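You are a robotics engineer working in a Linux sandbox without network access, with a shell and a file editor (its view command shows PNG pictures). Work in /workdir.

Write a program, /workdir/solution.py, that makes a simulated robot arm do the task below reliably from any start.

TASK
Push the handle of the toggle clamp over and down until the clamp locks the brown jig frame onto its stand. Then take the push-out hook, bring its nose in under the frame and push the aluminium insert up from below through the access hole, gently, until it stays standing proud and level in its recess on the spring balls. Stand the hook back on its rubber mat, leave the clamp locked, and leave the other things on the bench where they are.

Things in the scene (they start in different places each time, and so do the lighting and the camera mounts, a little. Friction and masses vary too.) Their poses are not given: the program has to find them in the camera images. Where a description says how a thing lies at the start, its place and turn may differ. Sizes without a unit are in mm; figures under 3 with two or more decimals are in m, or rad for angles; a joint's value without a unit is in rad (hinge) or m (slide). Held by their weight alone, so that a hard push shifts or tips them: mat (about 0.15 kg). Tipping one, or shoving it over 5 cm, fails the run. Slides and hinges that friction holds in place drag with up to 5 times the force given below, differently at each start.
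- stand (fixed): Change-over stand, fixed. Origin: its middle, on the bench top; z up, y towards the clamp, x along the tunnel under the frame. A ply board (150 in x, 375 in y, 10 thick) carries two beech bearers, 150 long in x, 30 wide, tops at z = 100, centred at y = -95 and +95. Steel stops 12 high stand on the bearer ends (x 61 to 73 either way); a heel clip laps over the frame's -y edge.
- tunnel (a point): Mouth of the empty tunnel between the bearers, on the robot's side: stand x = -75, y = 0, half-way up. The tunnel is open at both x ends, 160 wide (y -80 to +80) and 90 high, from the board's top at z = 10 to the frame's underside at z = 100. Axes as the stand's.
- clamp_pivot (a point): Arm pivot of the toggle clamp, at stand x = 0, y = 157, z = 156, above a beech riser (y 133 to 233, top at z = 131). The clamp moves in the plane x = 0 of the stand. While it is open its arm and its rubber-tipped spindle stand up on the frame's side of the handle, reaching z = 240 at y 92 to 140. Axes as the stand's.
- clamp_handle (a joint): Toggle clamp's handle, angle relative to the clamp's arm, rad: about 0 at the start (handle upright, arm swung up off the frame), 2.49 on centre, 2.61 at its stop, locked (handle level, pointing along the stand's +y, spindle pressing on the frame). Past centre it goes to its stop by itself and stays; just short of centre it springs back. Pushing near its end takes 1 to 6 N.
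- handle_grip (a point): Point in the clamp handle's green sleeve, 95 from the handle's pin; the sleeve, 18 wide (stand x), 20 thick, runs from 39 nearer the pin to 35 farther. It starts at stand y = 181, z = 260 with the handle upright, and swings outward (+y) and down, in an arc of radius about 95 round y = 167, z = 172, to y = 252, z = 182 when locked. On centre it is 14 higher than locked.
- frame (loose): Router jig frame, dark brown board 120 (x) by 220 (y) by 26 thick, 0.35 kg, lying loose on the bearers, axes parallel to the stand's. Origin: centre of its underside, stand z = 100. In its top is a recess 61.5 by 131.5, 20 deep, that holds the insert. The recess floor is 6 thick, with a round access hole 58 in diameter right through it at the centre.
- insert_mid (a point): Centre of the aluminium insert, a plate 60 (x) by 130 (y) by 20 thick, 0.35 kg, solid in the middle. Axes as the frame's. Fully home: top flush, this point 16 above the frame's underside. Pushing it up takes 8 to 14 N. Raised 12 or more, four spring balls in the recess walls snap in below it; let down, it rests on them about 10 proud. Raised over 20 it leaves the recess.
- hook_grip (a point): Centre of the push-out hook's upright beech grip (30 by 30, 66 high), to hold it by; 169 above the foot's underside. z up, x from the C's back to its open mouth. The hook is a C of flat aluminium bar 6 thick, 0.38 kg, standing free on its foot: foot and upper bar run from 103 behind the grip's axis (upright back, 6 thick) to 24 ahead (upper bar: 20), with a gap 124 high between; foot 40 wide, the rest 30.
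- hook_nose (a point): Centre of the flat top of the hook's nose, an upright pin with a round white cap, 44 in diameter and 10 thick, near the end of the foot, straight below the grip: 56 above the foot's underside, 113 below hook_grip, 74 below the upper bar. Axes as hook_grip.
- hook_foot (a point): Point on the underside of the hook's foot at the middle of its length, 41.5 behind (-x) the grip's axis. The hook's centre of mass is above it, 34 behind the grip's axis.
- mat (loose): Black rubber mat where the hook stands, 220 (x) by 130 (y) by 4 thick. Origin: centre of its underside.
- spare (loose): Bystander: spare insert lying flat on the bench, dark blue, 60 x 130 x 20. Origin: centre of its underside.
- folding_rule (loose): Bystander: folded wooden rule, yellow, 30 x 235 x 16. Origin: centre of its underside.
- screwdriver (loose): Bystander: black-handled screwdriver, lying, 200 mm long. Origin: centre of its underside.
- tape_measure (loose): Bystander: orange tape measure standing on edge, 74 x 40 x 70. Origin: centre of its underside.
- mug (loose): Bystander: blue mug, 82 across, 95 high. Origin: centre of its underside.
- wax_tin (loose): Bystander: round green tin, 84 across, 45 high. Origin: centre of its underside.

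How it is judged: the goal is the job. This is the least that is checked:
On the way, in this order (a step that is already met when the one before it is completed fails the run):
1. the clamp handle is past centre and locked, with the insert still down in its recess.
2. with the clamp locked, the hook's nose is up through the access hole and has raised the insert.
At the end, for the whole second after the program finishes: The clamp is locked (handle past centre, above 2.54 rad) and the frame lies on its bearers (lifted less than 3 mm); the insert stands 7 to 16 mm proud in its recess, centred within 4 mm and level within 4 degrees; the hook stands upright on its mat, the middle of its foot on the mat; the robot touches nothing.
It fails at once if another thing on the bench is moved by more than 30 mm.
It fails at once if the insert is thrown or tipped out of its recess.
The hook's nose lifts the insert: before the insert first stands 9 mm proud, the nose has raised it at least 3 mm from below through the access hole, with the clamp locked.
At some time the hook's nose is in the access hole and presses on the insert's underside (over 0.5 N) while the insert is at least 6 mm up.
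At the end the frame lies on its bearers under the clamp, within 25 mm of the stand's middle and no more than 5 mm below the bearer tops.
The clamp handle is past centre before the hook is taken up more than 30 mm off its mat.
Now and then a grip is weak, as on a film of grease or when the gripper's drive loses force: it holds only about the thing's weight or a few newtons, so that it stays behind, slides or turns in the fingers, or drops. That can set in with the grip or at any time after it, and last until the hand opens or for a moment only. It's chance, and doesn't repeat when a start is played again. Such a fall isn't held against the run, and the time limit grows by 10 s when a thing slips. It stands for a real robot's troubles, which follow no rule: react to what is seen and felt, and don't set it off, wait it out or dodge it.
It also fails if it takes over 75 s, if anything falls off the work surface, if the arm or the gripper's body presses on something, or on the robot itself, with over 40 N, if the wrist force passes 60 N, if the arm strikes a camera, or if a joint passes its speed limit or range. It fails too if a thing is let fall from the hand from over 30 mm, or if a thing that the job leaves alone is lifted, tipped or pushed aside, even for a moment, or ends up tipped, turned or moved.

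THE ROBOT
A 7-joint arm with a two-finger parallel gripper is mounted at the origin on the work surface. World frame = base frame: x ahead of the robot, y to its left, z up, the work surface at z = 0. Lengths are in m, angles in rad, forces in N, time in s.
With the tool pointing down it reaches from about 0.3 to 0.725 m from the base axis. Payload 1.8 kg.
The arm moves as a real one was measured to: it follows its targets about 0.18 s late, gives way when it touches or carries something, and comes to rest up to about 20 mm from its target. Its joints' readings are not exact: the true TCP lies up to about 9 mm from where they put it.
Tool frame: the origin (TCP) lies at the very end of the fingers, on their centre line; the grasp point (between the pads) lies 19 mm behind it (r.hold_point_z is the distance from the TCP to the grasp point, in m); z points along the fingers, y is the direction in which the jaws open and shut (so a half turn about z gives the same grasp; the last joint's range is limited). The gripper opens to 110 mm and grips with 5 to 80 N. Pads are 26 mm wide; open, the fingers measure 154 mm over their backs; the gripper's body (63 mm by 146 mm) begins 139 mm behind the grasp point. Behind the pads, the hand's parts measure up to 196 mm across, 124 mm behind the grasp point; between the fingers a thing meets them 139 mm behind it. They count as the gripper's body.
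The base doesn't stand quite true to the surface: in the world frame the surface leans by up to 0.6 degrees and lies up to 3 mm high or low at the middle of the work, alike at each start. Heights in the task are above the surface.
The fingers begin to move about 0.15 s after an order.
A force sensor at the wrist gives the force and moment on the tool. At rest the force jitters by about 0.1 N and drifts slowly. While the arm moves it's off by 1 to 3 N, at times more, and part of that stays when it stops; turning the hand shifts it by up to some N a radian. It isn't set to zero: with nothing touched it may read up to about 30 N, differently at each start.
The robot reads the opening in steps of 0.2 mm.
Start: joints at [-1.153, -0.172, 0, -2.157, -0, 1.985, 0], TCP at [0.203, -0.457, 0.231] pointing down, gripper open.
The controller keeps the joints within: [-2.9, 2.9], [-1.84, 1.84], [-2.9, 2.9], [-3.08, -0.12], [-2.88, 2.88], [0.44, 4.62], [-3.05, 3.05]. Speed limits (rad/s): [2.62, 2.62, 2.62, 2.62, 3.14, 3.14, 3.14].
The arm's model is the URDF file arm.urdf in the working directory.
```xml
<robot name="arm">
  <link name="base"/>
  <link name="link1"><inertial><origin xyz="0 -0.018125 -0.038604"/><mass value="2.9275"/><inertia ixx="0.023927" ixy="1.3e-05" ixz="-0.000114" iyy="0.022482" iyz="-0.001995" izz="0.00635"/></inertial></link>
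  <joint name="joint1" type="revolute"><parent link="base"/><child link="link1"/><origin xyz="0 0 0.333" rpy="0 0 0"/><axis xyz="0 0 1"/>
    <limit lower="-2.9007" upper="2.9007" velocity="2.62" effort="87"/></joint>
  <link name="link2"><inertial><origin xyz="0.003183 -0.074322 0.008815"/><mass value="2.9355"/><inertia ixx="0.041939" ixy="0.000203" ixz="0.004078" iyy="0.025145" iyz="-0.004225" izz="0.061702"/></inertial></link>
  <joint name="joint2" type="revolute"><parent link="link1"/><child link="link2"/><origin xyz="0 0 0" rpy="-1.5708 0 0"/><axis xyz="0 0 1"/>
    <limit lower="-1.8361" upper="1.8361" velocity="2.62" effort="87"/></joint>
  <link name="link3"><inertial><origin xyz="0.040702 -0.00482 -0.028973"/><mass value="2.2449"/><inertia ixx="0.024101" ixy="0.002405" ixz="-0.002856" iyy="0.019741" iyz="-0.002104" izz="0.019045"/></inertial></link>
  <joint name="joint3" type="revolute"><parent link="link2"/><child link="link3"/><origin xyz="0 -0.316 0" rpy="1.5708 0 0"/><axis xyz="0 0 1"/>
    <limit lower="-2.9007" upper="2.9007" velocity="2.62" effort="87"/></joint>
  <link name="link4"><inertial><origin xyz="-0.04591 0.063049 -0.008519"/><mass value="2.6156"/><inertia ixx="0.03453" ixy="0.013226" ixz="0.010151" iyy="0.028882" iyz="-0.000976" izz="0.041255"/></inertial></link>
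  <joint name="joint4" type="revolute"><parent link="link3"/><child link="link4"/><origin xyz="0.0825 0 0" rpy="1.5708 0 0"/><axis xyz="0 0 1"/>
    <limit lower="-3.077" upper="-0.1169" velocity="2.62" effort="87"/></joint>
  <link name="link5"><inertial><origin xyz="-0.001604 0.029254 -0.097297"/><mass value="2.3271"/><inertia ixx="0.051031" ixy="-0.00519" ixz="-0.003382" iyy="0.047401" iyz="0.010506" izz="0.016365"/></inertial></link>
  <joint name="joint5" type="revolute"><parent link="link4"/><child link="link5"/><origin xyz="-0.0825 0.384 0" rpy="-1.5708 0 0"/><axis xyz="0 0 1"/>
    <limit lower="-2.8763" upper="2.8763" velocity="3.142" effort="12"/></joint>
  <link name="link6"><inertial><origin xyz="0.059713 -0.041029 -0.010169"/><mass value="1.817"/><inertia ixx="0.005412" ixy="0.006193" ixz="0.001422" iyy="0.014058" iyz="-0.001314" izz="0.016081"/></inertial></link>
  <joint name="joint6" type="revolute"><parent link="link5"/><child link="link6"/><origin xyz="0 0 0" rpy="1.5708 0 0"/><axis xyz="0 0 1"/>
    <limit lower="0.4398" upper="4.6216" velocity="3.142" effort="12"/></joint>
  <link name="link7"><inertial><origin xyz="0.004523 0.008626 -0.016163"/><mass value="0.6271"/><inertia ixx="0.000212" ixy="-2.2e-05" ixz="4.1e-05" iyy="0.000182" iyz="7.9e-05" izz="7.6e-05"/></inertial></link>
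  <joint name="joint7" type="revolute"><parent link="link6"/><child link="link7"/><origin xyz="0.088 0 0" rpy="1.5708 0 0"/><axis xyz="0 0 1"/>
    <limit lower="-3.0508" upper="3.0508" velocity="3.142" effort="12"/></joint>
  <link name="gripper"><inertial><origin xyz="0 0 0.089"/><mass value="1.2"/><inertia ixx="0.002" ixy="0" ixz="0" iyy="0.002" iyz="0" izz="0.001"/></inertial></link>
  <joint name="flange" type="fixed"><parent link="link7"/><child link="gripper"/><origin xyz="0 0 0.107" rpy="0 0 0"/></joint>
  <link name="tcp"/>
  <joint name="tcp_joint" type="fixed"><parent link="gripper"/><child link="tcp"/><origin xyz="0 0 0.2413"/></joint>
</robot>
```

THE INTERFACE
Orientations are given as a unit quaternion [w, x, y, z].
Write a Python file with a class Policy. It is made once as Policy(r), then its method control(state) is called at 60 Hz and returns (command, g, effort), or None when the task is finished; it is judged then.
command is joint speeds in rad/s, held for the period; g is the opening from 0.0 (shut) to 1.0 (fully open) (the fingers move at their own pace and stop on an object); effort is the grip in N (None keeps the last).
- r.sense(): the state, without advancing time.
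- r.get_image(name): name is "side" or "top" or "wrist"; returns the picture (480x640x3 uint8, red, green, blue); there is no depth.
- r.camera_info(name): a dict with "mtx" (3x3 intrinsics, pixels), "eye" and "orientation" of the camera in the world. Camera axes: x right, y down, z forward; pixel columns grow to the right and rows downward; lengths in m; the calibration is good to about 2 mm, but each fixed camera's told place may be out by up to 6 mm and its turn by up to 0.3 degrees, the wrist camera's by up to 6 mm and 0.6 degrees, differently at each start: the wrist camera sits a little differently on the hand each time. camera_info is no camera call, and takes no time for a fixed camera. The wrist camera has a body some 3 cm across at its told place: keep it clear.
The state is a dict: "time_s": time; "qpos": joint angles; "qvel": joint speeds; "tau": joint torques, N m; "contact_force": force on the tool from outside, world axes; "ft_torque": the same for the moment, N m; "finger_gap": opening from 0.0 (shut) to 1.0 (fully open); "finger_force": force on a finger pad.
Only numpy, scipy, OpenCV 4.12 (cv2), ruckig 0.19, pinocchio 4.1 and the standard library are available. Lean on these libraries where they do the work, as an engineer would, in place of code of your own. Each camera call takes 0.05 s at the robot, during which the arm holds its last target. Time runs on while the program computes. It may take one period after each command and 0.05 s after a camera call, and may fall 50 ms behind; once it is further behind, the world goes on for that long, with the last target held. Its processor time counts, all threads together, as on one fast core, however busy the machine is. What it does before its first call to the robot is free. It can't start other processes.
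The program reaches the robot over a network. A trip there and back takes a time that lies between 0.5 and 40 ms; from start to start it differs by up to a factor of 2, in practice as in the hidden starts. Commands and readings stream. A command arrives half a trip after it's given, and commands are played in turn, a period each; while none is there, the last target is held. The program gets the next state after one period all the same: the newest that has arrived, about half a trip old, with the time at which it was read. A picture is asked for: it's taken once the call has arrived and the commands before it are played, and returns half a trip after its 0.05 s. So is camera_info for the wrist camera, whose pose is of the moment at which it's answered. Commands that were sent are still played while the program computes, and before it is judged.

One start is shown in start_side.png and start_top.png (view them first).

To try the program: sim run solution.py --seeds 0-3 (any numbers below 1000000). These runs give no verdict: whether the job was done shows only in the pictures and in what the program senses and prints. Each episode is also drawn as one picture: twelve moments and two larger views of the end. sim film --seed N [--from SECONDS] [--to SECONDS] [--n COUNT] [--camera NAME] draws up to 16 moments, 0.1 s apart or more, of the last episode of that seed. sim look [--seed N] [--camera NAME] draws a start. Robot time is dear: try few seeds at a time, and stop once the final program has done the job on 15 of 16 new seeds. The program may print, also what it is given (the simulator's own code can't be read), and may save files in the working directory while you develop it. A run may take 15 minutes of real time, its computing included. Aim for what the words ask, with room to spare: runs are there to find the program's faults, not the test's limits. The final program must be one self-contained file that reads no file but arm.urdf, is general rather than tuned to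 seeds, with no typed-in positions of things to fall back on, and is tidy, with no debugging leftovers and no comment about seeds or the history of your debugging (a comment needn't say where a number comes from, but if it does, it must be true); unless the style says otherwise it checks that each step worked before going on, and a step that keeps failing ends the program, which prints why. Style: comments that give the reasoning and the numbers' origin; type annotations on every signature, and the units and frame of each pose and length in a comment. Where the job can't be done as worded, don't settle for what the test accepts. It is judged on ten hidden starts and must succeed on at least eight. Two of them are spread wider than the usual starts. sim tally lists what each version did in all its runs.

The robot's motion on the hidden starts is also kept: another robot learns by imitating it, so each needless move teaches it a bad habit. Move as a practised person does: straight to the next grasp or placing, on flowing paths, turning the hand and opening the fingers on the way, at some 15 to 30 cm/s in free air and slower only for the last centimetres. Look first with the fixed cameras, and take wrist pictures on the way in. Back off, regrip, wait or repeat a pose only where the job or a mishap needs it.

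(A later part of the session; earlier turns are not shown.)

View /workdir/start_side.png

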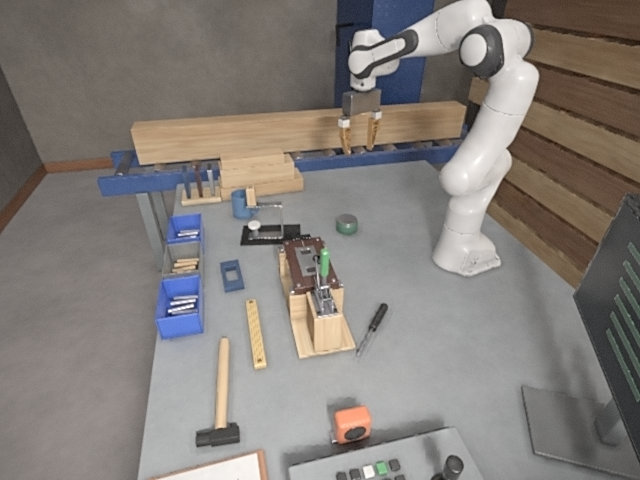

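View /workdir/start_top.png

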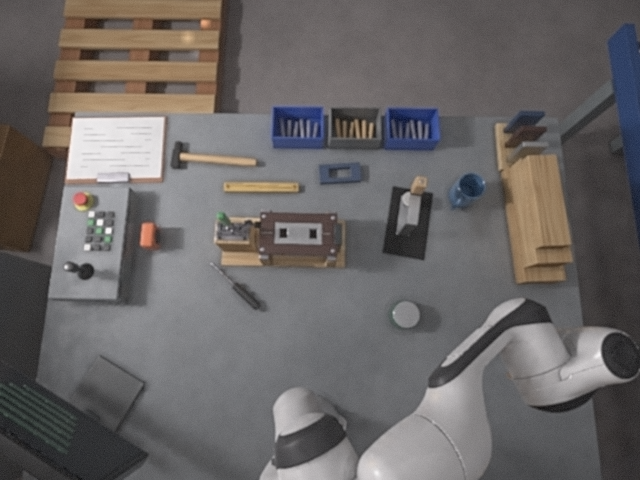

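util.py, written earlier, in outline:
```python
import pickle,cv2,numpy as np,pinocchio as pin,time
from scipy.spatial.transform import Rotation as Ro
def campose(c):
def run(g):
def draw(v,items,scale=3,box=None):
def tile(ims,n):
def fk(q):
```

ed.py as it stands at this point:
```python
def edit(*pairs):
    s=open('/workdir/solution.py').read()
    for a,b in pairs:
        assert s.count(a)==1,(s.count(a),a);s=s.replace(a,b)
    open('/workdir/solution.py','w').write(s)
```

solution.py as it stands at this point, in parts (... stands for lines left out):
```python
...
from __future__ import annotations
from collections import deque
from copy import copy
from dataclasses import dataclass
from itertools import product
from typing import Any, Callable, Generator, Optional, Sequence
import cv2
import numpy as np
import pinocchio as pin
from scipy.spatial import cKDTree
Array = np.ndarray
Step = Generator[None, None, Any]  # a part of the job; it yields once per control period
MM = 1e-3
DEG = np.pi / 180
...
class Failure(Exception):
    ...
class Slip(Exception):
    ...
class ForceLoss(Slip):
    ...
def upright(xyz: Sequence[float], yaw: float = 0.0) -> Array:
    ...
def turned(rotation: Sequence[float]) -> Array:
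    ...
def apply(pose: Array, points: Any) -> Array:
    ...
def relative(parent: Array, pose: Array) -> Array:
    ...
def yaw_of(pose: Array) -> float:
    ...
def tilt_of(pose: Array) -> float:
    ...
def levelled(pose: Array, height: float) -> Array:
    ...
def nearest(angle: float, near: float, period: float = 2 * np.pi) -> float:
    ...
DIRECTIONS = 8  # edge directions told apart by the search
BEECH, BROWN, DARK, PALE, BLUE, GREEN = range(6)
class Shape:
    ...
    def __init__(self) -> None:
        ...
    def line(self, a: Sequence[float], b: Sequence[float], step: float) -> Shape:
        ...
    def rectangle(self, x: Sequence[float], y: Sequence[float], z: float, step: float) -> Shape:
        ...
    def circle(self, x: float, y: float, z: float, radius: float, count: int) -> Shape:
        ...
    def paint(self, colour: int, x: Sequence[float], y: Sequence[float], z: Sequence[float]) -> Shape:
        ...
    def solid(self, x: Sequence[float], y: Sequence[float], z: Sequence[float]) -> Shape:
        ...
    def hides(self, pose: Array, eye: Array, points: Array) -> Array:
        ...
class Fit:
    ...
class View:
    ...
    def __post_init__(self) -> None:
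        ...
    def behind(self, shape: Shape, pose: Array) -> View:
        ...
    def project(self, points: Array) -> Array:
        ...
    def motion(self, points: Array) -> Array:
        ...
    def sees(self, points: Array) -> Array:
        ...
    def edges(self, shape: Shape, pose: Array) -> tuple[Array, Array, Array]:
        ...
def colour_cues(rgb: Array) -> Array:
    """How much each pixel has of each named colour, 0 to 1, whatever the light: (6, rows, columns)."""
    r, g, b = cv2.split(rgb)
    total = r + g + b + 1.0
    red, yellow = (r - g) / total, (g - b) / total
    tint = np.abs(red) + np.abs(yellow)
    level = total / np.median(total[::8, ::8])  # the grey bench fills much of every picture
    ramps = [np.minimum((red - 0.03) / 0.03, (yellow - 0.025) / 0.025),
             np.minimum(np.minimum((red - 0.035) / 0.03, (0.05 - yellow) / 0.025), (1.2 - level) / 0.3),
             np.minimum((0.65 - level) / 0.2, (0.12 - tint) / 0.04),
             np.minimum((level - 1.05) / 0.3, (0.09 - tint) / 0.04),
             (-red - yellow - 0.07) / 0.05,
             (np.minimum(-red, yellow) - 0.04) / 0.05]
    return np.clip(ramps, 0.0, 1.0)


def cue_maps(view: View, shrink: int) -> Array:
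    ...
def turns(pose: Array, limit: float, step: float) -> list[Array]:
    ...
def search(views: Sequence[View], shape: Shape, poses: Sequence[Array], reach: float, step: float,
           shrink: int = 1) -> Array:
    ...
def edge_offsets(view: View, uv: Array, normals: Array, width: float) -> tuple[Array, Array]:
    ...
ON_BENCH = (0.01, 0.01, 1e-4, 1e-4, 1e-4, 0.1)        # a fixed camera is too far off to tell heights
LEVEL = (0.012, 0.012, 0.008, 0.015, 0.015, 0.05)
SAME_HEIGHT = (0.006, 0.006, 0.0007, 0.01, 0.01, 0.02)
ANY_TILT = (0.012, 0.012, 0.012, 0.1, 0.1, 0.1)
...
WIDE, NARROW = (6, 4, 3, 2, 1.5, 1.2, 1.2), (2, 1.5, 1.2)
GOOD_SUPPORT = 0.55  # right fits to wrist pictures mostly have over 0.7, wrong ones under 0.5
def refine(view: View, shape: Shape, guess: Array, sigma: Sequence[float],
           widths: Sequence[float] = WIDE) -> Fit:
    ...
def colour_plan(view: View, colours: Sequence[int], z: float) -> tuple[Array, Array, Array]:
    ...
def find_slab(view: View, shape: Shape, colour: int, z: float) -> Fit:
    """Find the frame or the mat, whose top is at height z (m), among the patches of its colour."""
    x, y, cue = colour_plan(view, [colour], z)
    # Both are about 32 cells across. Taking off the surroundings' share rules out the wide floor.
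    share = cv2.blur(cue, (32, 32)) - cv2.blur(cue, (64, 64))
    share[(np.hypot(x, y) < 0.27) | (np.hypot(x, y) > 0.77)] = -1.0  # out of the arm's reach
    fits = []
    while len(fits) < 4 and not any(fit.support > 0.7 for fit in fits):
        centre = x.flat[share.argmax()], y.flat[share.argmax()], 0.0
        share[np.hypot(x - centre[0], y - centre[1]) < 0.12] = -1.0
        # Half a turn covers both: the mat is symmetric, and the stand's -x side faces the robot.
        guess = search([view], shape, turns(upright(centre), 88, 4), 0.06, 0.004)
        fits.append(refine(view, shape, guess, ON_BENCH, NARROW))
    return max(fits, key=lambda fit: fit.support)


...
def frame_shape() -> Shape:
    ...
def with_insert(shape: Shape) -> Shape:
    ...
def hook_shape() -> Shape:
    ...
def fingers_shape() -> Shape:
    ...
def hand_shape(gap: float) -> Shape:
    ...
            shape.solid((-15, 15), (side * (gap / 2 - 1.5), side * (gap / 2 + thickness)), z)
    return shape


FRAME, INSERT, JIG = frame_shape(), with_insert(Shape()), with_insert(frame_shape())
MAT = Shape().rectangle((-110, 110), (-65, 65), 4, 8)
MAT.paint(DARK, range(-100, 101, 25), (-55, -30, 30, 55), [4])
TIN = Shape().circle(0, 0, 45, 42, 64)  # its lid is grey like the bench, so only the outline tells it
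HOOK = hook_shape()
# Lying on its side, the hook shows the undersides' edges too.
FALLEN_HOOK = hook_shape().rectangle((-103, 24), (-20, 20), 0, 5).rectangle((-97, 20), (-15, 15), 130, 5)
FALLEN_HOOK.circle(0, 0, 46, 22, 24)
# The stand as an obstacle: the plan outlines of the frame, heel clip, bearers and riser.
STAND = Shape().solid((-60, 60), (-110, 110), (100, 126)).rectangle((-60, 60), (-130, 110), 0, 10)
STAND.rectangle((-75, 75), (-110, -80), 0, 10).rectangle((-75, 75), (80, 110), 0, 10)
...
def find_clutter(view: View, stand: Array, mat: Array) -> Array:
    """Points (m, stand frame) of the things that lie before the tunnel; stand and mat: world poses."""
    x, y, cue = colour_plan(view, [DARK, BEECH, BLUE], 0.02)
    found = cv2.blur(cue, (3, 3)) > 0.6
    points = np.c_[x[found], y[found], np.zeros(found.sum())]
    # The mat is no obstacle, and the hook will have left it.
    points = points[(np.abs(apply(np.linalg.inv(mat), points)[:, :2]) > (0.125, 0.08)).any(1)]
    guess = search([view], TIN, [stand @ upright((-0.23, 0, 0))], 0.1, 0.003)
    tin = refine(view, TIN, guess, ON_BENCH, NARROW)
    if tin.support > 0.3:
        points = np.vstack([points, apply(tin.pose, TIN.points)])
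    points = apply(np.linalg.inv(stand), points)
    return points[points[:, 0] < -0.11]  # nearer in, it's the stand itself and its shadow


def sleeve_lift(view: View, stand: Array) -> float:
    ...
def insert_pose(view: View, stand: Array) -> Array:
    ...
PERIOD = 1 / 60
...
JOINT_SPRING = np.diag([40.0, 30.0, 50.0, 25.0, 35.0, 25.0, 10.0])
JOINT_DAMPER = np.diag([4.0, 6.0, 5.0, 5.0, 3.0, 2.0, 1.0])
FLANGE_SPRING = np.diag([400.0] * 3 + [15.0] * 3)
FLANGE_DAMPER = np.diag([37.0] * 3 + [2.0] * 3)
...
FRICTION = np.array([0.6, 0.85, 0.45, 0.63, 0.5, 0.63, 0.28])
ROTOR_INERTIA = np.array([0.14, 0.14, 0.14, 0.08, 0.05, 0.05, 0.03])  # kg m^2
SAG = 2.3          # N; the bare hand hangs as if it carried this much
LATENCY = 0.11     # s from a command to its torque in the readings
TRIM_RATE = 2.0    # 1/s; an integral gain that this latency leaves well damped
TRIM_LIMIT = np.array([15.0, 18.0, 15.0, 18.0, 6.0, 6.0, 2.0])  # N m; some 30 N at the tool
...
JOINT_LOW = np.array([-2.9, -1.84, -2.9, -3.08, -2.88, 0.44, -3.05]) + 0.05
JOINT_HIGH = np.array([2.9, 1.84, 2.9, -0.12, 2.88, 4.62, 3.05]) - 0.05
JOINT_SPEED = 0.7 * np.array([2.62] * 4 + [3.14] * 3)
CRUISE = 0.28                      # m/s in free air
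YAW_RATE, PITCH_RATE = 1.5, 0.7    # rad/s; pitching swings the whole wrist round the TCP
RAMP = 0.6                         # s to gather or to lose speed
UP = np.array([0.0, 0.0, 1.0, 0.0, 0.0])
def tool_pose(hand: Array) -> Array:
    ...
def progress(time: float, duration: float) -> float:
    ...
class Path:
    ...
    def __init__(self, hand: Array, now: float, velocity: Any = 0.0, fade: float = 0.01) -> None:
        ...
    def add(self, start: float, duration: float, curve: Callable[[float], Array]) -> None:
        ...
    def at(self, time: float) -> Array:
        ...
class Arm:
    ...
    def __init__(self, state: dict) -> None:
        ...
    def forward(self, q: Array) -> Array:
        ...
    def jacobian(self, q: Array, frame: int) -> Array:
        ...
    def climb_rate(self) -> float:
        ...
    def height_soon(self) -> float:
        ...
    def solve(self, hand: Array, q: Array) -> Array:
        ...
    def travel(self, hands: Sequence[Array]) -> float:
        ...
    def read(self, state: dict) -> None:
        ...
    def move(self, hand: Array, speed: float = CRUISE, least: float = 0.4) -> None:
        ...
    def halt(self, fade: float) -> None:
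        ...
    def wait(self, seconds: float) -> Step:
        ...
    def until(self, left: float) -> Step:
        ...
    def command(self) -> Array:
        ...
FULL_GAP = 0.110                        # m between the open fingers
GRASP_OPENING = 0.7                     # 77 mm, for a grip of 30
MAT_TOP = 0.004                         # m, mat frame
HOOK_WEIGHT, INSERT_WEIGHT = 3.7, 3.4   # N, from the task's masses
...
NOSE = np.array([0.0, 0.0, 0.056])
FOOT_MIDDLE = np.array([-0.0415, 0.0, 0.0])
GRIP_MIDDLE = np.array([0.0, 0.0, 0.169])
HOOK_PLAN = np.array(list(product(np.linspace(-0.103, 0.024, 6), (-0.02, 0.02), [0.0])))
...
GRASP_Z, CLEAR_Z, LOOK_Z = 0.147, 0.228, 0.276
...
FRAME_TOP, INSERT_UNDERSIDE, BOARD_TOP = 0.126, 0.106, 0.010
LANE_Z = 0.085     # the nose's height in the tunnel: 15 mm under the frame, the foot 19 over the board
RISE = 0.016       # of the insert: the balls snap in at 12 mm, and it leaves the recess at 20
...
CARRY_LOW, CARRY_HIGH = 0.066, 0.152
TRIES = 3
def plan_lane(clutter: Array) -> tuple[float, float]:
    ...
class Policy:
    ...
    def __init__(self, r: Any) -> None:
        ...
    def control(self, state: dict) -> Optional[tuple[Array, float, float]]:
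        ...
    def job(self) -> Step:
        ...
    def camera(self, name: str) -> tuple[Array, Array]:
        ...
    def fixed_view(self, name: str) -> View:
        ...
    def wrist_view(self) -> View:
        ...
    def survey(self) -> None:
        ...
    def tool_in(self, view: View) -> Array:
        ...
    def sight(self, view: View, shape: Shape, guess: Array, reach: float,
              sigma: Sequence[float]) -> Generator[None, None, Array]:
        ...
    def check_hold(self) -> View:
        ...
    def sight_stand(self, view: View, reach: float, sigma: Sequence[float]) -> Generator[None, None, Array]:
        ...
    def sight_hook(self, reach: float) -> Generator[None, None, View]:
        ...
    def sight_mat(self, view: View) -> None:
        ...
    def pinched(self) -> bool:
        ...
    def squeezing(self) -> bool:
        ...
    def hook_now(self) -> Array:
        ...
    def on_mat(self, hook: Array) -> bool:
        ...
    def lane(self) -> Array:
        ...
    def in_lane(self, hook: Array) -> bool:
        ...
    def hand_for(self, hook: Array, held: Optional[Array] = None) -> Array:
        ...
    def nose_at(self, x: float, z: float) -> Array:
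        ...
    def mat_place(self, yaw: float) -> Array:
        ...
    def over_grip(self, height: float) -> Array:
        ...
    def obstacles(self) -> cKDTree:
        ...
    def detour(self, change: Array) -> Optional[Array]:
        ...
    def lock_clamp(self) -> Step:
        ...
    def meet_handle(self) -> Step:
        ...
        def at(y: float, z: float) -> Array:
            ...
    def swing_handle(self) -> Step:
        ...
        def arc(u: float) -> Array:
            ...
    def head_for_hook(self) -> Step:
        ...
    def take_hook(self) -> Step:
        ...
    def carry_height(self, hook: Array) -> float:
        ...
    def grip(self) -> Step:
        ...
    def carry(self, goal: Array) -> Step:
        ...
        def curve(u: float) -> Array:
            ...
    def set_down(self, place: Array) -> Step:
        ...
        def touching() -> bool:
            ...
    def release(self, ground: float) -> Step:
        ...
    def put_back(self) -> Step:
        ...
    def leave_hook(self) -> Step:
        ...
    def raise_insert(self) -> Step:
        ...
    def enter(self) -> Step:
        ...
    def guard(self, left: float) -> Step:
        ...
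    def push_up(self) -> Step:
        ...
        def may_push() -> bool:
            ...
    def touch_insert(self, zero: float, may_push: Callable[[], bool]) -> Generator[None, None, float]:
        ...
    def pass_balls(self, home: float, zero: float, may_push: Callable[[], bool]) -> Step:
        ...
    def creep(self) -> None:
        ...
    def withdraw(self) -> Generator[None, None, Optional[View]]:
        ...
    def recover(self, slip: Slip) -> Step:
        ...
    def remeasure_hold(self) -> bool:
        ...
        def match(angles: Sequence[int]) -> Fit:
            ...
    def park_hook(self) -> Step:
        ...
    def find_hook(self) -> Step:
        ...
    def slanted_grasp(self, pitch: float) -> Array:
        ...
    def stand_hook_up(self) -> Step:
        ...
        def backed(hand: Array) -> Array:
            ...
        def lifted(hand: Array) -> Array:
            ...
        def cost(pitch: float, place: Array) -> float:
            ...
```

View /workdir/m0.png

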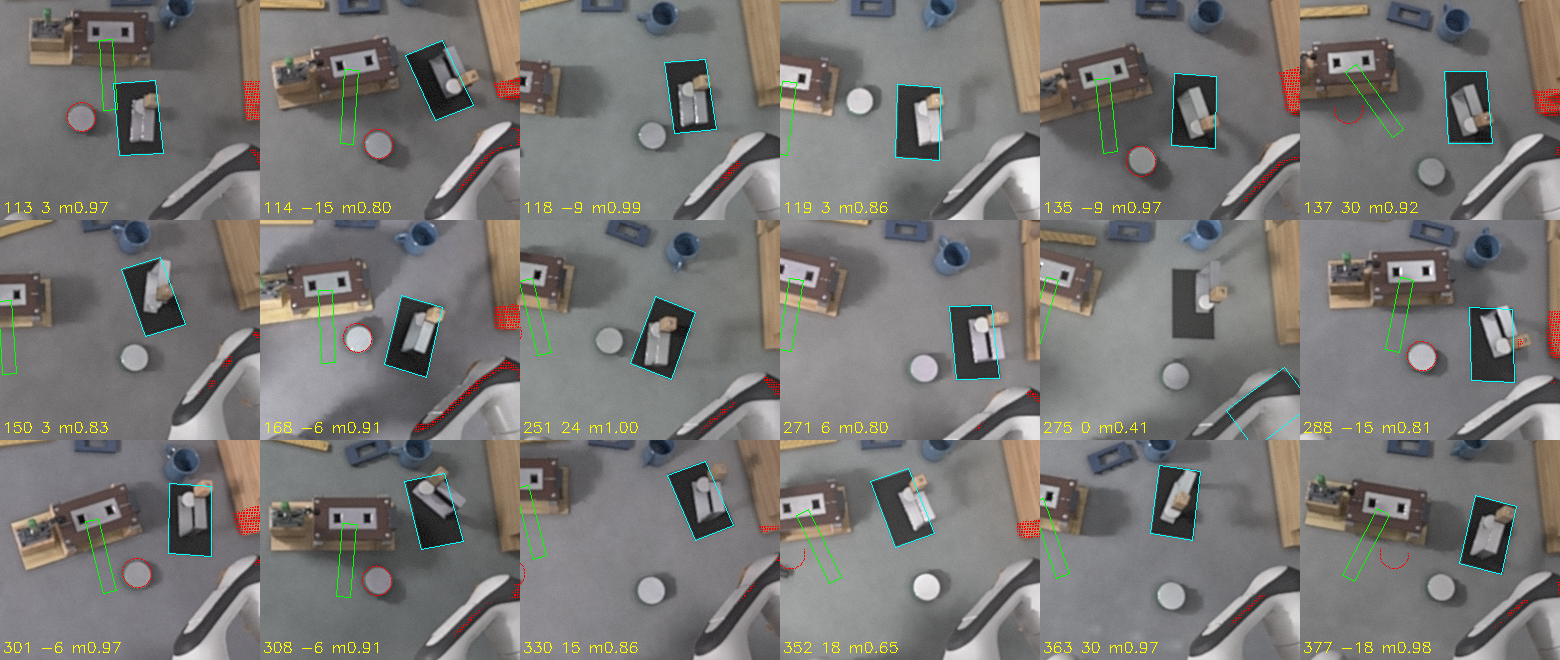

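```bash
cd /workdir && cat > a19.py <<'EOF'
from util import *; import solution as S; from solution import *
D=pickle.load(open('d/s0.pkl','rb'));K=D['top'][1]['mtx'];C=campose(D['top'][1]);C[2,3]=1.325
T={int(r[0]):r for r in pickle.load(open('d/tin.pkl','rb'))}
v=View(cv2.imread('d/l275.png')[...,::-1].copy(),K,C);t=v.smooth.sum(2);print((t/np.median(t))[225:285:6,445:480:4])
res={}
lv=[]
for s in range(100,380):
    v=View(cv2.imread(f'd/l{s}.png')[...,::-1].copy(),K,C)
    for r in (40,42,44):
      sh=Shape().circle(0,0,45,r,64)
      for w in (NARROW,(3,2,1.5,1.2)):
        res.setdefault((r,len(w)),[]).append(refine(v,sh,upright((*T[s][7:9],0)),ON_BENCH,w).support)
for k,a in res.items(): print(k,np.sort(a)[:14].round(2),np.median(a))
ims=[]
for s in (114,288,301,168,135,308,113,103):
    v=View(cv2.imread(f'd/l{s}.png')[...,::-1].copy(),K,C);p=upright((*T[s][7:9],0));u=v.project(apply(p,[[0,0,.045]]))[0].astype(int)
    ims.append(draw(v,[(TIN,p)],6,(u[0]-25,u[1]-25,u[0]+25,u[1]+25)))
cv2.imwrite('m0.png',tile(ims,4))
EOF
python3 a19.py
```

View /workdir/m0.png

```text
[[1.3845 1.3901 1.3722 1.3391 1.3534 1.3482 1.342  1.3322 1.3311]
 [1.3991 1.327  1.2773 1.2626 1.313  1.3414 1.3446 1.3642 1.3514]
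 [1.3929 1.4322 1.3522 1.1777 1.1074 1.2419 1.3448 1.3653 1.3414]
 [1.4062 1.5187 1.3371 1.2032 1.1546 1.2354 1.3277 1.357  1.3268]
 [1.371  1.3262 1.3317 1.3335 1.3202 1.3292 1.3402 1.3492 1.3344]
 [1.223  1.321  1.3737 1.3629 1.3682 1.3589 1.3555 1.3516 1.3664]
 [1.2458 1.3413 1.368  1.3945 1.3858 1.3724 1.3595 1.3624 1.3425]
 [1.2338 1.3266 1.3469 1.3689 1.3704 1.3833 1.3321 1.3431 1.3391]
 [1.2241 1.3316 1.3538 1.3364 1.3195 1.3292 1.3235 1.2956 1.306 ]
 [1.1528 1.2915 1.3207 1.3296 1.2951 1.2862 1.294  1.2891 1.2547]]
(40, 3) [0.38 0.38 0.45 0.48 0.48 0.53 0.55 0.55 0.56 0.58 0.58 0.58 0.59 0.59] 0.703125
(40, 4) [0.38 0.39 0.45 0.48 0.5  0.53 0.53 0.55 0.56 0.58 0.58 0.59 0.61 0.61] 0.703125
(42, 3) [0.33 0.38 0.41 0.44 0.45 0.47 0.48 0.5  0.5  0.5  0.5  0.5  0.5  0.5 ] 0.703125
(42, 4) [0.36 0.44 0.47 0.47 0.47 0.48 0.48 0.48 0.5  0.5  0.5  0.5  0.5  0.52] 0.703125
(44, 3) [0.34 0.38 0.41 0.42 0.42 0.42 0.44 0.44 0.44 0.45 0.45 0.45 0.47 0.47] 0.640625
(44, 4) [0.39 0.39 0.39 0.39 0.41 0.41 0.41 0.42 0.44 0.44 0.44 0.45 0.45 0.47] 0.6328125
```

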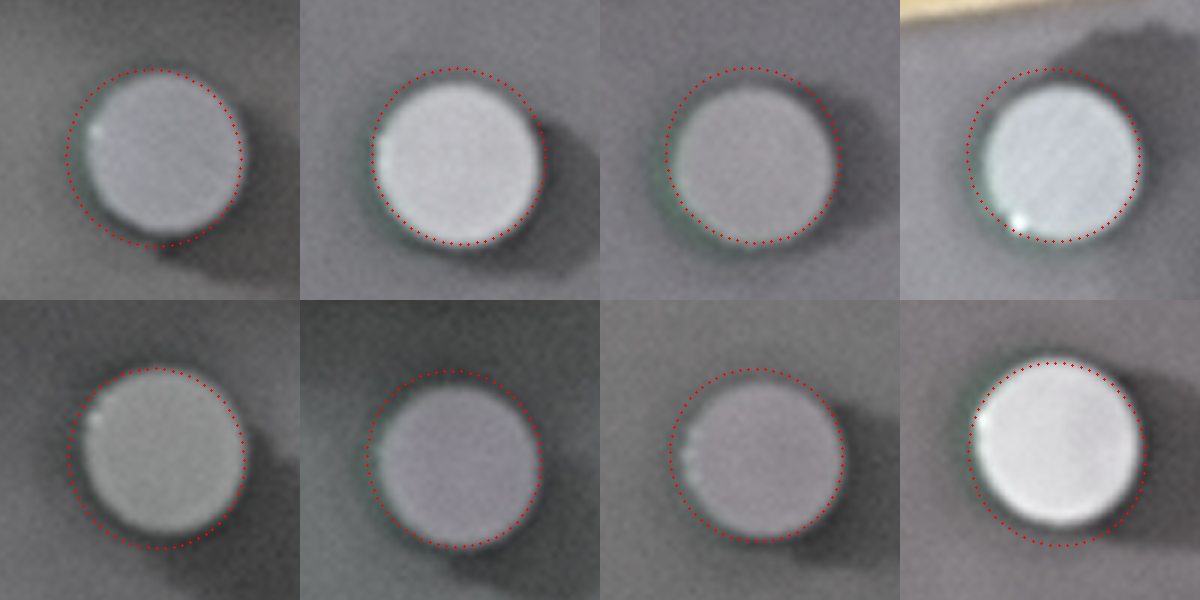

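```bash
cd /workdir && cat > e2.py <<'EOF'
from ed import edit
edit(
('''TIN = Shape().circle(0, 0, 45, 42, 64)  # its lid is grey like the bench, so only the outline tells it
''','''LID = Shape().circle(0, 0, 45, 39, 64)  # the wax tin's is grey like the bench: only its outline tells it
'''),
('''    guess = search([view], TIN, [stand @ upright((-0.23, 0, 0))], 0.1, 0.003)
    tin = refine(view, TIN, guess, ON_BENCH, NARROW)
    if tin.support > 0.3:
        points = np.vstack([points, apply(tin.pose, TIN.points)])
''','''    guess = search([view], LID, [stand @ upright((-0.24, 0, 0))], 0.1, 0.003)
    tin = refine(view, LID, guess, ON_BENCH, NARROW)
    if tin.support > GOOD_SUPPORT:
        points = np.vstack([points, apply(tin.pose, Shape().circle(0, 0, 0, 42, 64).points)])
'''),
('''    x, y, cue = colour_plan(view, [colour], z)
''','''    x, y, cue = colour_plan(view, [colour], z)
'''),
)
EOF
python3 e2.py; sed -i 's/TIN/LID/g; s/-.23,0,0/-.24,0,0/' a18.py; sed -i 's/o\[:,2\]<.006/o[:,2]<.015/g; s/o\[:,2\]>.006/o[:,2]>.015/g' a18.py; python3 a18.py
cat > a20.py <<'EOF'
from util import *; import solution as S; from solution import *
D=pickle.load(open('d/s0.pkl','rb'));K=D['top'][1]['mtx'];C=campose(D['top'][1]);C[2,3]=1.325
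v=View(cv2.imread('d/l275.png')[...,::-1].copy(),K,C);t=v.smooth.sum(2);print((t/np.median(t))[215:295:8,392:455:6].round(2))
lv=[]
for s in range(100,380):
    v=View(cv2.imread(f'd/l{s}.png')[...,::-1].copy(),K,C);m=find_slab(v,MAT,DARK,.004);t=v.smooth.sum(2);t/=np.median(t)
    u=v.project(apply(m.pose,MAT.spots)).round().astype(int);lv.append((np.percentile(t[u[:,1],u[:,0]],30),m.support,s))
print(np.array(sorted(lv)[-12:]))
EOF
python3 a20.py
```

```text
0.024503338000002373 10
true [0.4531 0.4844 0.5    0.5625 0.5781 0.5781 0.5938 0.7031 0.8906 0.9062] 25
[[223.       0.5312   0.0167  -0.281   -0.1266  -0.2902  -0.1126   0.       0.8372]
 [129.       0.4844   0.0164  -0.3624  -0.0983  -0.3626  -0.0819   0.       0.9535]
 [350.       0.4844   0.0179  -0.1962  -0.1334  -0.2015  -0.1163   0.       0.9535]
 [181.       0.4531   0.0162  -0.2926  -0.1204  -0.2986  -0.1054   0.       0.8372]
 [330.       0.4219   0.4071  -0.3038  -0.3788  -0.2652   0.0264   0.       0.8605]
 [103.       0.3906   0.1485  -0.4618  -0.079   -0.3133  -0.0795   0.       0.9535]
 [194.       0.375    0.4138  -0.266   -0.3715  -0.2783   0.0421   0.       0.907 ]
 [229.       0.375    0.4792  -0.2779  -0.3952  -0.2926   0.0838   0.       0.9535]
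 [167.       0.375    0.534   -0.192   -0.4323  -0.2641   0.0968   0.       1.    ]
 [283.       0.375    0.0217  -0.2894  -0.1353  -0.299   -0.1157   0.       0.686 ]]
missed [[103.       0.3906   0.1485  -0.4618  -0.079   -0.3133  -0.0795   0.       0.9535]
 [329.       0.125    0.0786  -0.399   -0.0857  -0.321   -0.0767   0.       0.9419]]
[[1.41 1.4  1.41 1.41 1.42 1.38 1.32 1.25 1.34 1.44 1.22]
 [1.45 1.42 0.63 0.65 0.64 0.62 1.12 1.33 1.36 1.41 1.37]
 [1.46 1.44 0.64 0.67 0.67 0.6  1.52 1.44 1.36 1.4  1.3 ]
 [1.48 1.44 0.65 0.67 0.65 0.62 1.6  1.46 1.1  1.5  1.18]
 [1.47 1.42 0.66 0.67 0.66 0.61 1.48 1.95 1.29 1.39 1.41]
 [1.45 1.41 0.68 0.68 0.67 0.6  1.44 2.07 2.11 1.26 1.37]
 [1.47 1.44 0.66 0.68 0.67 0.65 0.75 0.75 0.6  1.31 1.38]
 [1.46 1.44 0.67 0.69 0.67 0.67 0.65 0.63 0.6  1.3  1.35]
 [1.42 1.42 0.66 0.67 0.68 0.65 0.65 0.64 0.61 1.25 1.32]
 [1.42 1.43 0.83 0.77 0.76 0.68 0.61 0.61 0.58 1.18 1.24]]
[[  0.5624   1.     358.    ]
 [  0.5643   0.9767 231.    ]
 [  0.5695   0.8372 290.    ]
 [  0.5729   0.7093 228.    ]
 [  0.5792   0.9419 329.    ]
 [  0.5848   0.8605 379.    ]
 [  0.5908   0.9419 160.    ]
 [  0.5934   0.8837 121.    ]
 [  0.6069   0.9767 100.    ]
 [  0.6113   0.9535 138.    ]
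 [  0.7909   0.407  275.    ]
 [  1.3787   0.6163 183.    ]]
```

```bash
cd /workdir && cat > a21.py <<'EOF'
from util import *; import solution as S; from solution import *
D=pickle.load(open('d/s0.pkl','rb'));K=D['top'][1]['mtx'];C=campose(D['top'][1]);C[2,3]=1.325
lv=[];ims={}
for s in range(100,380):
    v=View(cv2.imread(f'd/l{s}.png')[...,::-1].copy(),K,C);m=find_slab(v,MAT,DARK,.004);st=find_slab(v,JIG,BROWN,.126);t=v.smooth.sum(2);t/=np.median(t)
    u=v.project(apply(m.pose,MAT.spots)).round().astype(int);lv.append((np.percentile(t[u[:,1],u[:,0]],30),m.support,s,st.support,*m.pose[:2,3]))
    ims[s]=draw(v,[(MAT,m.pose),(JIG,st.pose)],1,(200,90,600,390))
lv=np.array(lv);print(lv[np.argsort(-lv[:,0])[:4]]);w=lv[np.argsort(lv[:,1])[:7]];print(w);print(lv[:,4:].min(0),lv[:,4:].max(0));z=lv[np.argsort(lv[:,3])[:3]];print(z)
cv2.imwrite('m0.png',tile([ims[int(s)] for s in [183,275,*w[:,2],*z[:,2]]],4))
EOF
python3 - <<'EOF'
from ed import edit
edit(('np.minimum((0.65 - level) / 0.2, (0.12 - tint) / 0.04),','np.minimum((0.95 - level) / 0.5, (0.12 - tint) / 0.04),  # glare can turn black to grey'),
('found = cv2.blur(cue, (3, 3)) > 0.6','found = cv2.blur(cue, (3, 3)) > 0.8'))
EOF
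python3 a21.py
```

View /workdir/m0.png

```text
[[  0.654    0.7558 275.       0.9216   0.4883  -0.3392]
 [  0.6449   0.9302 183.       0.9179   0.5512  -0.3301]
 [  0.6113   0.9535 138.       0.9328   0.445   -0.4024]
 [  0.6069   0.9767 100.       0.9142   0.4577  -0.3136]]
[[  0.4769   0.593  376.       0.8806   0.4249  -0.3908]
 [  0.4532   0.593  370.       0.9101   0.3548  -0.4071]
 [  0.3733   0.593  164.       0.8876   0.566   -0.4361]
 [  0.5383   0.6512 352.       0.8694   0.5366  -0.2453]
 [  0.4713   0.6628 144.       0.7603   0.4808  -0.3874]
 [  0.3985   0.6628 246.       0.8545   0.5059  -0.3981]
 [  0.3508   0.6628 258.       0.8507   0.4753  -0.454 ]]
[-0.0462 -0.5237] [0.6456 0.7954]
[[  0.4713   0.6628 144.       0.7603   0.4808  -0.3874]
 [  0.3471   0.907  190.       0.779    0.4299  -0.4472]
 [  0.3441   0.7674 148.       0.7836   0.3992  -0.3691]]
```

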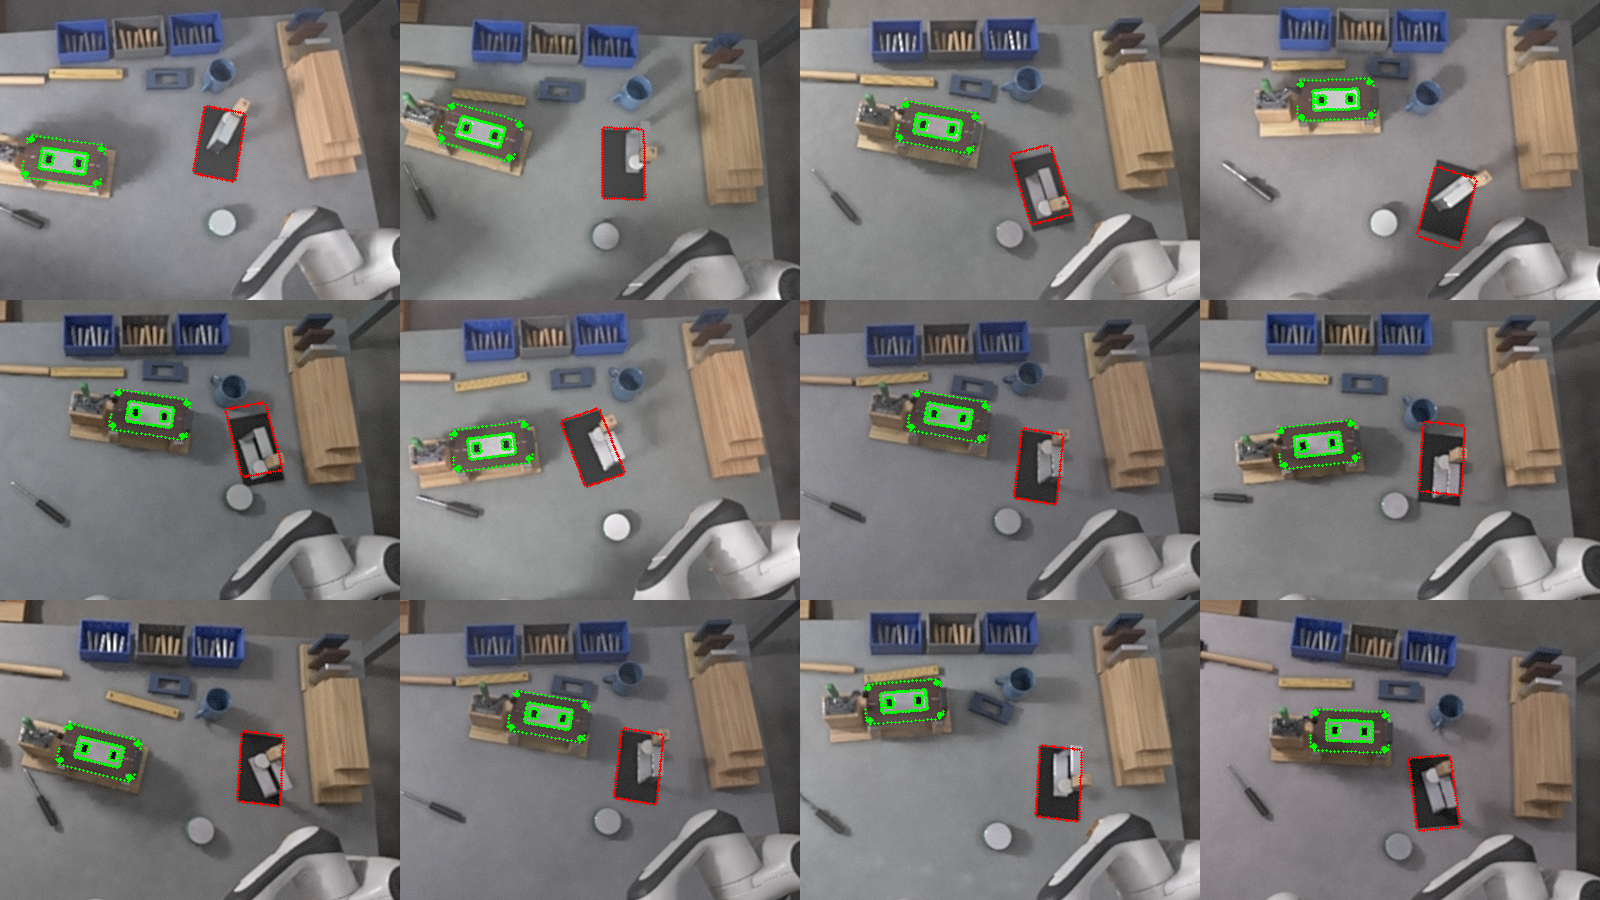

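```bash
cd /workdir && cat > a22.py <<'EOF'
from util import *; import solution as S; from solution import *
D=pickle.load(open('d/s0.pkl','rb'));K=D['top'][1]['mtx'];C=campose(D['top'][1]);C[2,3]=1.325
lv=[];ims={}
for s in range(100,380):
    v=View(cv2.imread(f'd/l{s}.png')[...,::-1].copy(),K,C);F=[]
    _r=S.refine
    def rr(*a):
        f=_r(*a);F.append(f);return f
    S.refine=rr;t0=time.process_time();m=find_slab(v,MAT,DARK,.004);dt=time.process_time()-t0;S.refine=_r
    if len(F)>1 or m.support<.72: print(s,round(dt,2),[(f.pose[:2,3].round(3).tolist(),round(f.support,2)) for f in F])
    lv.append((m.support,s,*m.pose[:2,3]))
    ims[s]=draw(v,[(MAT,m.pose)],1,(300,130,560,390))
lv=np.array(lv);print(lv[:,2:].min(0),lv[:,2:].max(0));w=lv[np.argsort(lv[:,0])[:16]]
cv2.imwrite('m0.png',tile([ims[int(s)] for s in [183,275,*w[:,1]]],6))
EOF
python3 - <<'EOF'
from ed import edit
edit(('''    share = cv2.blur(cue, (32, 32)) - cv2.blur(cue, (64, 64))
''','''    share = cv2.blur(cue, (32, 32)) - cv2.blur(cue, (64, 64))
'''),
('turns(upright(centre), 88, 4), 0.06, 0.004)','turns(upright(centre), 88, 4), 0.088, 0.004)'))
EOF
python3 a22.py
```

```text
101 0.18 [([-0.04, 0.769], 0.58), ([-0.022, -0.831], 0.42), ([0.425, -0.349], 0.92)]
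103 0.11 [([-0.084, 0.842], 0.39), ([0.415, -0.267], 0.95)]
104 0.11 [([-0.059, 0.682], 0.43), ([0.486, -0.411], 0.8)]
107 0.12 [([-0.025, 0.72], 0.58), ([0.508, -0.474], 0.8)]
113 0.12 [([-0.07, 0.678], 0.42), ([0.381, -0.29], 0.97)]
116 0.11 [([-0.079, 0.852], 0.61), ([0.493, -0.417], 0.95)]
120 0.11 [([-0.039, 0.737], 0.61), ([0.481, -0.442], 0.88)]
121 0.12 [([-0.073, 0.657], 0.42), ([0.431, -0.446], 0.88)]
122 0.12 [([-0.044, 0.775], 0.65), ([0.536, -0.364], 0.95)]
125 0.12 [([-0.024, 0.75], 0.56), ([0.459, -0.257], 1.0)]
126 0.12 [([-0.023, 0.771], 0.68), ([0.562, -0.258], 0.9)]
134 0.12 [([0.073, 0.853], 0.4), ([0.484, -0.38], 0.86)]
136 0.12 [([-0.07, 0.698], 0.5), ([0.423, -0.486], 0.91)]
138 0.11 [([-0.05, 0.731], 0.43), ([0.445, -0.402], 0.95)]
141 0.12 [([-0.025, 0.767], 0.68), ([0.485, -0.48], 0.8)]
143 0.12 [([-0.017, 0.742], 0.51), ([0.512, -0.305], 0.92)]
144 0.23 [([0.481, -0.387], 0.66), ([0.143, 0.825], 0.48), ([0.326, 0.613], 0.58), ([0.27, 0.83], 0.36)]
145 0.24 [([0.344, -0.472], 0.7), ([-0.028, 0.751], 0.54), ([0.517, -0.149], 0.63), ([0.287, -0.767], 0.27)]
146 0.12 [([-0.048, 0.687], 0.44), ([0.401, -0.341], 0.8)]
147 0.12 [([0.05, 0.851], 0.45), ([0.443, -0.334], 0.92)]
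151 0.12 [([-0.071, 0.736], 0.61), ([0.515, -0.333], 0.79)]
154 0.12 [([-0.003, 0.667], 0.36), ([0.464, -0.408], 0.97)]
162 0.12 [([-0.086, 0.844], 0.47), ([0.373, -0.475], 0.88)]
163 0.17 [([0.074, 0.811], 0.43), ([0.112, 0.815], 0.37), ([0.489, -0.319], 0.9)]
170 0.12 [([-0.02, 0.781], 0.61), ([0.481, -0.347], 0.93)]
171 0.12 [([-0.037, 0.736], 0.6), ([0.42, -0.453], 0.91)]
174 0.18 [([-0.027, 0.768], 0.69), ([0.012, 0.286], 0.15), ([0.38, -0.308], 1.0)]
181 0.13 [([-0.017, 0.668], 0.36), ([0.334, -0.364], 0.84)]
184 0.12 [([-0.042, 0.796], 0.42), ([0.405, -0.379], 0.9)]
185 0.13 [([-0.011, 0.769], 0.64), ([0.453, -0.405], 0.97)]
187 0.13 [([-0.036, 0.759], 0.6), ([0.514, -0.262], 1.0)]
196 0.12 [([-0.028, 0.789], 0.64), ([0.373, -0.392], 0.88)]
200 0.12 [([-0.058, 0.855], 0.33), ([0.497, -0.409], 0.95)]
206 0.13 [([-0.022, 0.737], 0.56), ([0.546, -0.373], 0.93)]
208 0.13 [([-0.016, 0.641], 0.37), ([0.363, -0.524], 0.86)]
213 0.24 [([0.356, -0.322], 0.7), ([0.004, 0.755], 0.46), ([0.596, 0.053], 0.56), ([0.356, -0.322], 0.64)]
214 0.06 [([-0.031, 0.795], 0.7)]
219 0.13 [([-0.023, 0.769], 0.65), ([0.429, -0.447], 0.9)]
222 0.14 [([-0.074, 0.788], 0.53), ([0.438, -0.379], 1.0)]
223 0.13 [([0.552, -0.442], 0.42), ([0.558, -0.459], 0.84)]
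225 0.13 [([-0.013, -0.829], 0.38), ([0.429, -0.336], 0.95)]
228 0.14 [([-0.064, 0.706], 0.57), ([0.514, -0.36], 0.71)]
231 0.14 [([-0.011, 0.7], 0.48), ([0.369, -0.392], 0.98)]
232 0.2 [([0.01, 0.84], 0.42), ([0.065, 0.8], 0.37), ([0.495, -0.249], 0.93)]
235 0.12 [([-0.05, 0.667], 0.4), ([0.531, -0.328], 0.97)]
237 0.13 [([-0.033, 0.731], 0.5), ([0.453, -0.401], 1.0)]
242 0.13 [([-0.004, 0.796], 0.64), ([0.537, -0.3], 0.97)]
244 0.13 [([0.05, 0.847], 0.34), ([0.445, -0.447], 0.86)]
251 0.14 [([-0.027, 0.63], 0.35), ([0.382, -0.307], 1.0)]
258 0.26 [([0.475, -0.454], 0.66), ([0.456, 0.588], 0.47), ([0.498, -0.456], 0.45), ([0.285, -0.681], 0.45)]
264 0.13 [([0.004, 0.747], 0.48), ([0.422, -0.483], 0.78)]
266 0.12 [([-0.009, 0.786], 0.51), ([0.601, -0.257], 0.81)]
271 0.13 [([-0.007, 0.776], 0.41), ([0.372, -0.46], 0.8)]
283 0.25 [([0.415, -0.369], 0.69), ([0.087, 0.823], 0.58), ([0.139, 0.828], 0.47), ([0.616, -0.097], 0.64)]
287 0.12 [([-0.032, 0.749], 0.53), ([0.508, -0.391], 1.0)]
290 0.13 [([-0.053, 0.695], 0.51), ([0.499, -0.329], 0.84)]
292 0.12 [([0.049, 0.841], 0.33), ([0.46, -0.358], 0.81)]
293 0.13 [([0.0, 0.732], 0.41), ([0.552, -0.291], 0.93)]
294 0.12 [([-0.033, 0.772], 0.62), ([0.357, -0.354], 0.87)]
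295 0.13 [([-0.061, 0.706], 0.58), ([0.554, -0.368], 0.81)]
298 0.25 [([0.482, -0.501], 0.7), ([0.119, 0.831], 0.55), ([0.556, 0.022], 0.48), ([0.009, -0.859], 0.31)]
302 0.13 [([-0.05, 0.703], 0.51), ([0.415, -0.471], 0.83)]
304 0.13 [([-0.027, 0.778], 0.59), ([0.426, -0.465], 0.92)]
307 0.18 [([0.077, 0.808], 0.34), ([0.207, 0.827], 0.38), ([0.465, -0.404], 0.98)]
310 0.13 [([-0.061, 0.71], 0.48), ([0.464, -0.4], 0.91)]
325 0.13 [([-0.01, 0.648], 0.36), ([0.352, -0.421], 0.79)]
333 0.13 [([-0.055, 0.625], 0.38), ([0.452, -0.405], 0.95)]
334 0.12 [([-0.026, 0.786], 0.66), ([0.397, -0.399], 0.8)]
335 0.12 [([0.167, 0.82], 0.35), ([0.448, -0.464], 0.74)]
337 0.12 [([-0.044, 0.697], 0.5), ([0.427, -0.475], 0.88)]
338 0.13 [([0.003, 0.74], 0.51), ([0.345, -0.297], 0.95)]
339 0.13 [([-0.021, 0.789], 0.7), ([0.391, -0.461], 0.81)]
344 0.13 [([-0.007, 0.682], 0.43), ([0.481, -0.416], 0.9)]
346 0.13 [([-0.042, 0.765], 0.68), ([0.438, -0.372], 0.91)]
351 0.13 [([-0.051, 0.729], 0.48), ([0.359, -0.42], 0.86)]
352 0.25 [([0.537, -0.245], 0.65), ([0.096, 0.858], 0.45), ([0.129, 0.815], 0.44), ([0.532, -0.247], 0.64)]
354 0.13 [([-0.028, 0.823], 0.43), ([0.581, -0.444], 0.92)]
355 0.13 [([-0.0, 0.689], 0.36), ([0.332, -0.31], 1.0)]
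358 0.13 [([0.015, 0.774], 0.61), ([0.51, -0.321], 1.0)]
359 0.12 [([-0.066, 0.687], 0.49), ([0.502, -0.419], 0.93)]
362 0.13 [([-0.076, 0.824], 0.3), ([0.481, -0.442], 0.92)]
373 0.14 [([-0.019, 0.792], 0.65), ([0.448, -0.408], 0.72)]
377 0.13 [([-0.088, 0.561], 0.34), ([0.456, -0.447], 0.98)]
379 0.13 [([-0.065, 0.749], 0.64), ([0.498, -0.404], 0.86)]
[-0.0309 -0.5237] [0.6456 0.7954]
```

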